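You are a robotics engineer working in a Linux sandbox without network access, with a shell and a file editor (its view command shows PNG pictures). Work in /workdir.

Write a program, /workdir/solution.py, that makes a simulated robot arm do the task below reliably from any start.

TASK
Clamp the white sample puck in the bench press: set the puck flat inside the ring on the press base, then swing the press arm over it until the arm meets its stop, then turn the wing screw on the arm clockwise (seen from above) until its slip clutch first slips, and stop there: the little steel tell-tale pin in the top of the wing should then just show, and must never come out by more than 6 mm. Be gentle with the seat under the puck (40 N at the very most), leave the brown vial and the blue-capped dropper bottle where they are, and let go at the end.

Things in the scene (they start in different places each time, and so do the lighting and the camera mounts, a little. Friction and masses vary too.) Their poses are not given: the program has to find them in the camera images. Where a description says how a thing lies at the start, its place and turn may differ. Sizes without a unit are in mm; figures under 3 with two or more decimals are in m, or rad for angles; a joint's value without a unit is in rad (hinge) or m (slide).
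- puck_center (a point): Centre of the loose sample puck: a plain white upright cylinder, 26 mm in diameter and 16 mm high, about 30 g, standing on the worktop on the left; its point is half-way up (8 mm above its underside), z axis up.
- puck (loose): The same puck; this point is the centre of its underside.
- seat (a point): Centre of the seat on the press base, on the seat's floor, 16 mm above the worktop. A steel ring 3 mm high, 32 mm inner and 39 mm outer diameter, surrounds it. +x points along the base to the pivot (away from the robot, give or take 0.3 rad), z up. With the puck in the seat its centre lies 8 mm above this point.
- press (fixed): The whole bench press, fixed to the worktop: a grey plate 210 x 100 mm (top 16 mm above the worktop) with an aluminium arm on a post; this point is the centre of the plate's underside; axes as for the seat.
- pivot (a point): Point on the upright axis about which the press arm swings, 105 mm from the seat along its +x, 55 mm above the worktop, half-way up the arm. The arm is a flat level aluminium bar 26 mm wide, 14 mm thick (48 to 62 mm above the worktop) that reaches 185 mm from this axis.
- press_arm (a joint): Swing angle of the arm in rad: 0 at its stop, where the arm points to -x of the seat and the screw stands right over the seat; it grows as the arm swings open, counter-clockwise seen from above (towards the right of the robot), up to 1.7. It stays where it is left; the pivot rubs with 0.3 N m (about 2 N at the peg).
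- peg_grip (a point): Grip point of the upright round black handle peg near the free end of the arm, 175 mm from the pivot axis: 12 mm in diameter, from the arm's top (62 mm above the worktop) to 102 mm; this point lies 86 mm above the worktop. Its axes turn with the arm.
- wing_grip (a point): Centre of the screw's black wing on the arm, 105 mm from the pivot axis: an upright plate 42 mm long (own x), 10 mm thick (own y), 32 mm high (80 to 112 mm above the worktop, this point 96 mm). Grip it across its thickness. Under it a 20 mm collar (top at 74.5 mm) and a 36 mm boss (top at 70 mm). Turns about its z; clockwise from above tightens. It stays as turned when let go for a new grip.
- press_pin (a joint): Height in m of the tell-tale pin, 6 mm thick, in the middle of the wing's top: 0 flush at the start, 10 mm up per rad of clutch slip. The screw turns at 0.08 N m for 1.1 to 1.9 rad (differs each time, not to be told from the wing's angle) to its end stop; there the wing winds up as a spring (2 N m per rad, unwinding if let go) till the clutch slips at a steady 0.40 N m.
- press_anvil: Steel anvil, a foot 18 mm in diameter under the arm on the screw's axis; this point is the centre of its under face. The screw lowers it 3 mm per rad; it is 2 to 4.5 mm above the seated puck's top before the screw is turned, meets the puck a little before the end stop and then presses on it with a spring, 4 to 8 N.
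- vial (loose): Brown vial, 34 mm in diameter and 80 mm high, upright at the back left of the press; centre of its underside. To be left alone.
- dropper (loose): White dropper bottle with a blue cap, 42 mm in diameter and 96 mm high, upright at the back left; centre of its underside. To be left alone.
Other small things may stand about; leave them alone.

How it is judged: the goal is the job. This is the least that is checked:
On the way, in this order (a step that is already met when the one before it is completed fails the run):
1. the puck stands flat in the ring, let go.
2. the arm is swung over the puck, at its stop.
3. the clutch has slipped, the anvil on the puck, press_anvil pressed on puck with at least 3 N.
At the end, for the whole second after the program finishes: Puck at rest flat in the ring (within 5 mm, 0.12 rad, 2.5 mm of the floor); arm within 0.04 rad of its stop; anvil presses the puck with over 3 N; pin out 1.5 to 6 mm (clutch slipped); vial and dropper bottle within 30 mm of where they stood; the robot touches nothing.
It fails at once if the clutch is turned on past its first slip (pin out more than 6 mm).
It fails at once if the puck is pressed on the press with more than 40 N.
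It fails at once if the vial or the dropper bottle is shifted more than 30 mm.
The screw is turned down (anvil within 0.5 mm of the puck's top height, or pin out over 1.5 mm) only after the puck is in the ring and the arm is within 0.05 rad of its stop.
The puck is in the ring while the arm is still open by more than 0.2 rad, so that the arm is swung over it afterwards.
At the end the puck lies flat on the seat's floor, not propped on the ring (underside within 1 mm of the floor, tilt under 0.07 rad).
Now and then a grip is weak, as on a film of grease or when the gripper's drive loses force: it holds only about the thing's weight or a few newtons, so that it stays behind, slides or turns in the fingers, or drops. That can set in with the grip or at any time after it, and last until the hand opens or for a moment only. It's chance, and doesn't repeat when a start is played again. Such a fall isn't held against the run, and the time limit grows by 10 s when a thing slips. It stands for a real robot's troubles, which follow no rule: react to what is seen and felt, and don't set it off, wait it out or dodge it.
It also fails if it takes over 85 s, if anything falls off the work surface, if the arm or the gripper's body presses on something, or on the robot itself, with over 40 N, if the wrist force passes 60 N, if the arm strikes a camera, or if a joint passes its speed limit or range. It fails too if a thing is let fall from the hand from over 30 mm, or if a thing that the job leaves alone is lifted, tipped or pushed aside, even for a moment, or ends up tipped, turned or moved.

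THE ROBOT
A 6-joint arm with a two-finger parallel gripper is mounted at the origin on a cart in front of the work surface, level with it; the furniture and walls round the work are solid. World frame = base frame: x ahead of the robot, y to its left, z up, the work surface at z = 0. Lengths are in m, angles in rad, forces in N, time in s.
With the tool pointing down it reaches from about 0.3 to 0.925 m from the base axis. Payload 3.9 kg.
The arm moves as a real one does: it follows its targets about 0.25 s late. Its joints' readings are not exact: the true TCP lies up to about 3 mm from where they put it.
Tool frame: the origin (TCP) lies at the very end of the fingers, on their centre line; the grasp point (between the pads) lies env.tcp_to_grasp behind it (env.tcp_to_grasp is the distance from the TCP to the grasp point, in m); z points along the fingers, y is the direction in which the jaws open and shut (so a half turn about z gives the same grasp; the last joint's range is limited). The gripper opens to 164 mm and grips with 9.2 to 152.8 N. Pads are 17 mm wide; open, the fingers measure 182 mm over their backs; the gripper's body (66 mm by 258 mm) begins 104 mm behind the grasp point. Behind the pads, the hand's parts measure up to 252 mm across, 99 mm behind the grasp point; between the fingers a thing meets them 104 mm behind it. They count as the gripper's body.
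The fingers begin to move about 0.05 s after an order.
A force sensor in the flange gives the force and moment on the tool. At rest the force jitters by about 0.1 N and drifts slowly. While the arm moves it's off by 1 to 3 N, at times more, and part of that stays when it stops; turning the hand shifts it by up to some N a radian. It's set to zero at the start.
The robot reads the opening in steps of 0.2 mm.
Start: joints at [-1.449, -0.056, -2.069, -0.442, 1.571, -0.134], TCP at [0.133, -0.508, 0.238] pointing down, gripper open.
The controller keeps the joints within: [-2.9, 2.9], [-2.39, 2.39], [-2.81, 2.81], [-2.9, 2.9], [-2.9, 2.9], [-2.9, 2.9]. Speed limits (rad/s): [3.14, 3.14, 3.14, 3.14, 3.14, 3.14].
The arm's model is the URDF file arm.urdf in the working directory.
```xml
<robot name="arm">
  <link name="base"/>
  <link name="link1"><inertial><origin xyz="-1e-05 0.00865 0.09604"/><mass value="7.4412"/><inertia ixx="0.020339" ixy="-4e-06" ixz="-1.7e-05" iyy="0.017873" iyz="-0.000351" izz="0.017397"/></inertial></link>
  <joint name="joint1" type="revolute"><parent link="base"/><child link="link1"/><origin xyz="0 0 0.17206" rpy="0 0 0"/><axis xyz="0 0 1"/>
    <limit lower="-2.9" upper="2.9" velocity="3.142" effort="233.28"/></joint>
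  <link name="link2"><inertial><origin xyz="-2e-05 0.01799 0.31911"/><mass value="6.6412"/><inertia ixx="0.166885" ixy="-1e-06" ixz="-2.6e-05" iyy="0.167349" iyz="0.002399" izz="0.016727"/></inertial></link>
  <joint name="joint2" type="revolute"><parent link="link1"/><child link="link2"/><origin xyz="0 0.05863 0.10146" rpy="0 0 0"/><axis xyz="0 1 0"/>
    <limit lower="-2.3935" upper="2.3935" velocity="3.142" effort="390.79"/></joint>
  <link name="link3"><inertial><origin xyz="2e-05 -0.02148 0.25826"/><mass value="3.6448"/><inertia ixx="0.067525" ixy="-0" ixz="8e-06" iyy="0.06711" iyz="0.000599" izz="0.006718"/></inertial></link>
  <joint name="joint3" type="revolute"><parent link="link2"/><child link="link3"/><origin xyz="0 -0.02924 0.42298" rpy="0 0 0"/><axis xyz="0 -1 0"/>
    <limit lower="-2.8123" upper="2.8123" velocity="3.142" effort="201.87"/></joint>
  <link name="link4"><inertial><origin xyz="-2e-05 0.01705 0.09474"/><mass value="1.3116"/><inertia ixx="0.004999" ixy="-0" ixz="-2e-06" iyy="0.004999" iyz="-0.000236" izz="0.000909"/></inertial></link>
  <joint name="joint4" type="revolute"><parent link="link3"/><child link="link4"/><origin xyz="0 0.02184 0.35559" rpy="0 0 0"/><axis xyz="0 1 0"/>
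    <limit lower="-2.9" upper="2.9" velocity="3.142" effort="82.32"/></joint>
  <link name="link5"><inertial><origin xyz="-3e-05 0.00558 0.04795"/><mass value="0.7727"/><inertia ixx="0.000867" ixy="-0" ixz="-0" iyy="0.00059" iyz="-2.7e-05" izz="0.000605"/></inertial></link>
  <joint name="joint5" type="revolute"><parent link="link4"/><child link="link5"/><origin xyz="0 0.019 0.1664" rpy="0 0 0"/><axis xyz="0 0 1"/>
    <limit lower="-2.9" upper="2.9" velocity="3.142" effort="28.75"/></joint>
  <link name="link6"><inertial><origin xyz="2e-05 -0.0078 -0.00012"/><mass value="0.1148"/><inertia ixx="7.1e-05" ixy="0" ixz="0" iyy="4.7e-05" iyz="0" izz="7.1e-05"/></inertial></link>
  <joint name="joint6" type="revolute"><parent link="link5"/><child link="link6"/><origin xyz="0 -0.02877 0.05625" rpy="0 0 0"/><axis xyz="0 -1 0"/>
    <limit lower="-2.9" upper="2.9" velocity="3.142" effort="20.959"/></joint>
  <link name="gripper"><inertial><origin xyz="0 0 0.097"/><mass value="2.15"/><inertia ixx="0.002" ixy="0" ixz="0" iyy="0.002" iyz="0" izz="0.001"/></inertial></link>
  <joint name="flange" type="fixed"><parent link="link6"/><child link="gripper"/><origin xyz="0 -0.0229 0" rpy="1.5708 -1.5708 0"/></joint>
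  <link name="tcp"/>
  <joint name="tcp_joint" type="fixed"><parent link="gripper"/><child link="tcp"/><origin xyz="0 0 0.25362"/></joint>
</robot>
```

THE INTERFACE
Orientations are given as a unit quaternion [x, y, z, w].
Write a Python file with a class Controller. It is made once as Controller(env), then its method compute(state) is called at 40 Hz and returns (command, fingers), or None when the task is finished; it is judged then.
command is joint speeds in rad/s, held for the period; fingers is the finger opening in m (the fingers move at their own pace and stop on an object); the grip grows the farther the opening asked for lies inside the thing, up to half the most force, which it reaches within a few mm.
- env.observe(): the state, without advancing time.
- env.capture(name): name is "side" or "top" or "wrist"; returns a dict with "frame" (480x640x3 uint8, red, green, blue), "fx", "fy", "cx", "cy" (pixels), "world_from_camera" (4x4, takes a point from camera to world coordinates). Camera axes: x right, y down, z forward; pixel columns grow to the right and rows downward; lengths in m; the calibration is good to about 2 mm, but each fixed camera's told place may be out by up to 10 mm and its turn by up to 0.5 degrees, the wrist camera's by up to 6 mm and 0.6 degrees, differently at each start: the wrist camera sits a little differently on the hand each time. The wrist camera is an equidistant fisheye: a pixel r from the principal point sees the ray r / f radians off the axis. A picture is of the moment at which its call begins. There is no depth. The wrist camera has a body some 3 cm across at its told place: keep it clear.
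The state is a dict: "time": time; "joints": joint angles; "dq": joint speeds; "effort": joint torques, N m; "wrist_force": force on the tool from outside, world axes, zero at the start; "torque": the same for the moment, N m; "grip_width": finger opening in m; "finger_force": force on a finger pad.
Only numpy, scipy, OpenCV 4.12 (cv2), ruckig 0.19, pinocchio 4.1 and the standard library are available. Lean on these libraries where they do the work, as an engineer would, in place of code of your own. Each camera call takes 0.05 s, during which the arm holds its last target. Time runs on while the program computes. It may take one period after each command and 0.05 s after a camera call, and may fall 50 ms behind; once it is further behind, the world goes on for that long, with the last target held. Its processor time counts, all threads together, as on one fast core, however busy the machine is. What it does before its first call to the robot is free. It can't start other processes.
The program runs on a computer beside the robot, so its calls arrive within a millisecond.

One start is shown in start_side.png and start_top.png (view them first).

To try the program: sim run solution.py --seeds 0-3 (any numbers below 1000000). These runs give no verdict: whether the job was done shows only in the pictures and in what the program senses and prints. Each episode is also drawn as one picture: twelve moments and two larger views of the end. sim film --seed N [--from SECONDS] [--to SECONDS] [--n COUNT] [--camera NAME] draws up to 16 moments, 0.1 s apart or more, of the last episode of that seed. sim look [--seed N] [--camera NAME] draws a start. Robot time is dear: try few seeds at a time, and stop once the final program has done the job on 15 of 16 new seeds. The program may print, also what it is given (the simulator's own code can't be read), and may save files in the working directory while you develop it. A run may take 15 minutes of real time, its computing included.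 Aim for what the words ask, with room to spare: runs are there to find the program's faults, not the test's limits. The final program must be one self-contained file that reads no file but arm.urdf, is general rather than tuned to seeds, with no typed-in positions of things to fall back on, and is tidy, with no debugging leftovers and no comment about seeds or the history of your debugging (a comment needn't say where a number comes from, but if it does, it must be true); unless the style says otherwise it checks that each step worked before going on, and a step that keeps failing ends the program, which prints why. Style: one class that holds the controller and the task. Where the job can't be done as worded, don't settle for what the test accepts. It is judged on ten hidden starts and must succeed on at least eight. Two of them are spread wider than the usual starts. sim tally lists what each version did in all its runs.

View /workdir/start_side.png

View /workdir/start_top.png

```bash
cd /workdir; ls -la; sim --help; cat arm.urdf | head -50; nproc; python3 -V
```

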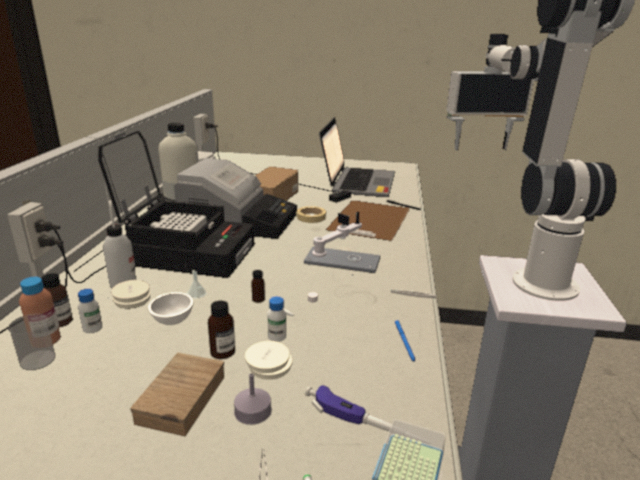

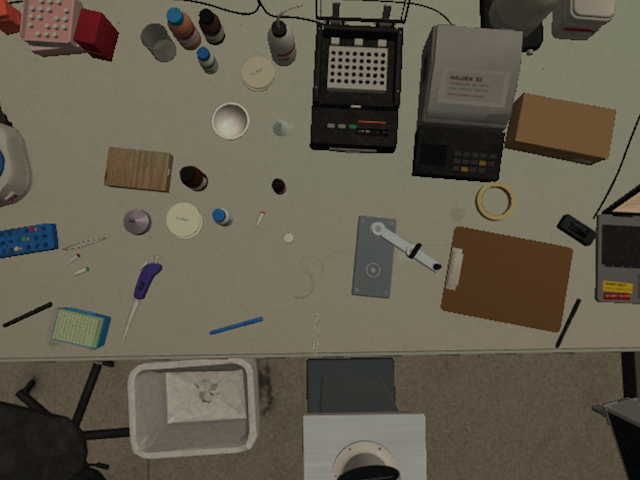

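```text
total 896
drwxr-xr-x  3 agent agent   4096 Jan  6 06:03 .
drwxr-xr-x 23 root  root    4096 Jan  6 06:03 ..
-rw-r--r--  1 agent agent   3058 Jan  1  1970 arm.urdf
drwxr-xr-x  2 agent agent   4096 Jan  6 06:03 pics
-rw-r--r--  1 agent agent 493935 Jan  1  1970 start_side.png
-rw-r--r--  1 agent agent 405072 Jan  1  1970 start_top.png
usage: sim [-h] {run,look,film,tally} ...

positional arguments:
  {run,look,film,tally}

options:
  -h, --help            show this help message and exit
<robot name="arm">
  <link name="base"/>
  <link name="link1"><inertial><origin xyz="-1e-05 0.00865 0.09604"/><mass value="7.4412"/><inertia ixx="0.020339" ixy="-4e-06" ixz="-1.7e-05" iyy="0.017873" iyz="-0.000351" izz="0.017397"/></inertial></link>
  <joint name="joint1" type="revolute"><parent link="base"/><child link="link1"/><origin xyz="0 0 0.17206" rpy="0 0 0"/><axis xyz="0 0 1"/>
    <limit lower="-2.9" upper="2.9" velocity="3.142" effort="233.28"/></joint>
  <link name="link2"><inertial><origin xyz="-2e-05 0.01799 0.31911"/><mass value="6.6412"/><inertia ixx="0.166885" ixy="-1e-06" ixz="-2.6e-05" iyy="0.167349" iyz="0.002399" izz="0.016727"/></inertial></link>
  <joint name="joint2" type="revolute"><parent link="link1"/><child link="link2"/><origin xyz="0 0.05863 0.10146" rpy="0 0 0"/><axis xyz="0 1 0"/>
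    <limit lower="-2.3935" upper="2.3935" velocity="3.142" effort="390.79"/></joint>
  <link name="link3"><inertial><origin xyz="2e-05 -0.02148 0.25826"/><mass value="3.6448"/><inertia ixx="0.067525" ixy="-0" ixz="8e-06" iyy="0.06711" iyz="0.000599" izz="0.006718"/></inertial></link>
  <joint name="joint3" type="revolute"><parent link="link2"/><child link="link3"/><origin xyz="0 -0.02924 0.42298" rpy="0 0 0"/><axis xyz="0 -1 0"/>
    <limit lower="-2.8123" upper="2.8123" velocity="3.142" effort="201.87"/></joint>
  <link name="link4"><inertial><origin xyz="-2e-05 0.01705 0.09474"/><mass value="1.3116"/><inertia ixx="0.004999" ixy="-0" ixz="-2e-06" iyy="0.004999" iyz="-0.000236" izz="0.000909"/></inertial></link>
  <joint name="joint4" type="revolute"><parent link="link3"/><child link="link4"/><origin xyz="0 0.02184 0.35559" rpy="0 0 0"/><axis xyz="0 1 0"/>
    <limit lower="-2.9" upper="2.9" velocity="3.142" effort="82.32"/></joint>
  <link name="link5"><inertial><origin xyz="-3e-05 0.00558 0.04795"/><mass value="0.7727"/><inertia ixx="0.000867" ixy="-0" ixz="-0" iyy="0.00059" iyz="-2.7e-05" izz="0.000605"/></inertial></link>
  <joint name="joint5" type="revolute"><parent link="link4"/><child link="link5"/><origin xyz="0 0.019 0.1664" rpy="0 0 0"/><axis xyz="0 0 1"/>
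    <limit lower="-2.9" upper="2.9" velocity="3.142" effort="28.75"/></joint>
  <link name="link6"><inertial><origin xyz="2e-05 -0.0078 -0.00012"/><mass value="0.1148"/><inertia ixx="7.1e-05" ixy="0" ixz="0" iyy="4.7e-05" iyz="0" izz="7.1e-05"/></inertial></link>
  <joint name="joint6" type="revolute"><parent link="link5"/><child link="link6"/><origin xyz="0 -0.02877 0.05625" rpy="0 0 0"/><axis xyz="0 -1 0"/>
    <limit lower="-2.9" upper="2.9" velocity="3.142" effort="20.959"/></joint>
  <link name="gripper"><inertial><origin xyz="0 0 0.097"/><mass value="2.15"/><inertia ixx="0.002" ixy="0" ixz="0" iyy="0.002" iyz="0" izz="0.001"/></inertial></link>
  <joint name="flange" type="fixed"><parent link="link6"/><child link="gripper"/><origin xyz="0 -0.0229 0" rpy="1.5708 -1.5708 0"/></joint>
  <link name="tcp"/>
  <joint name="tcp_joint" type="fixed"><parent link="gripper"/><child link="tcp"/><origin xyz="0 0 0.25362"/></joint>
</robot>4
Python 3.13.15
```

```bash
cd /workdir; for c in run look film tally; do sim $c --help; done; ls pics; sim look --seed 1 --camera wrist; sim look --seed 1; python3 -c "import cv2,pinocchio,ruckig,scipy;print('ok')"; python3 -c "import matplotlib"
```

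```text
usage: sim run [-h] [--seeds SEEDS] [--film] program

positional arguments:
  program

options:
  -h, --help     show this help message and exit
  --seeds SEEDS
  --film
usage: sim look [-h] [--seed SEED] [--camera CAMERA]

options:
  -h, --help       show this help message and exit
  --seed SEED
  --camera CAMERA
usage: sim film [-h] [--seed SEED] [--from START] [--to STOP] [--n N]
                [--camera CAMERA]

options:
  -h, --help       show this help message and exit
  --seed SEED
  --from START
  --to STOP
  --n N
  --camera CAMERA
usage: sim tally [-h] [program]

positional arguments:
  program

options:
  -h, --help  show this help message and exit
picture: /workdir/pics/look_1.png
picture: /workdir/pics/look_2.png
ok
Traceback (most recent call last):
  File "<string>", line 1, in <module>
    import matplotlib
ModuleNotFoundError: No module named 'matplotlib'
```

View /workdir/pics/look_1.png

View /workdir/pics/look_2.png

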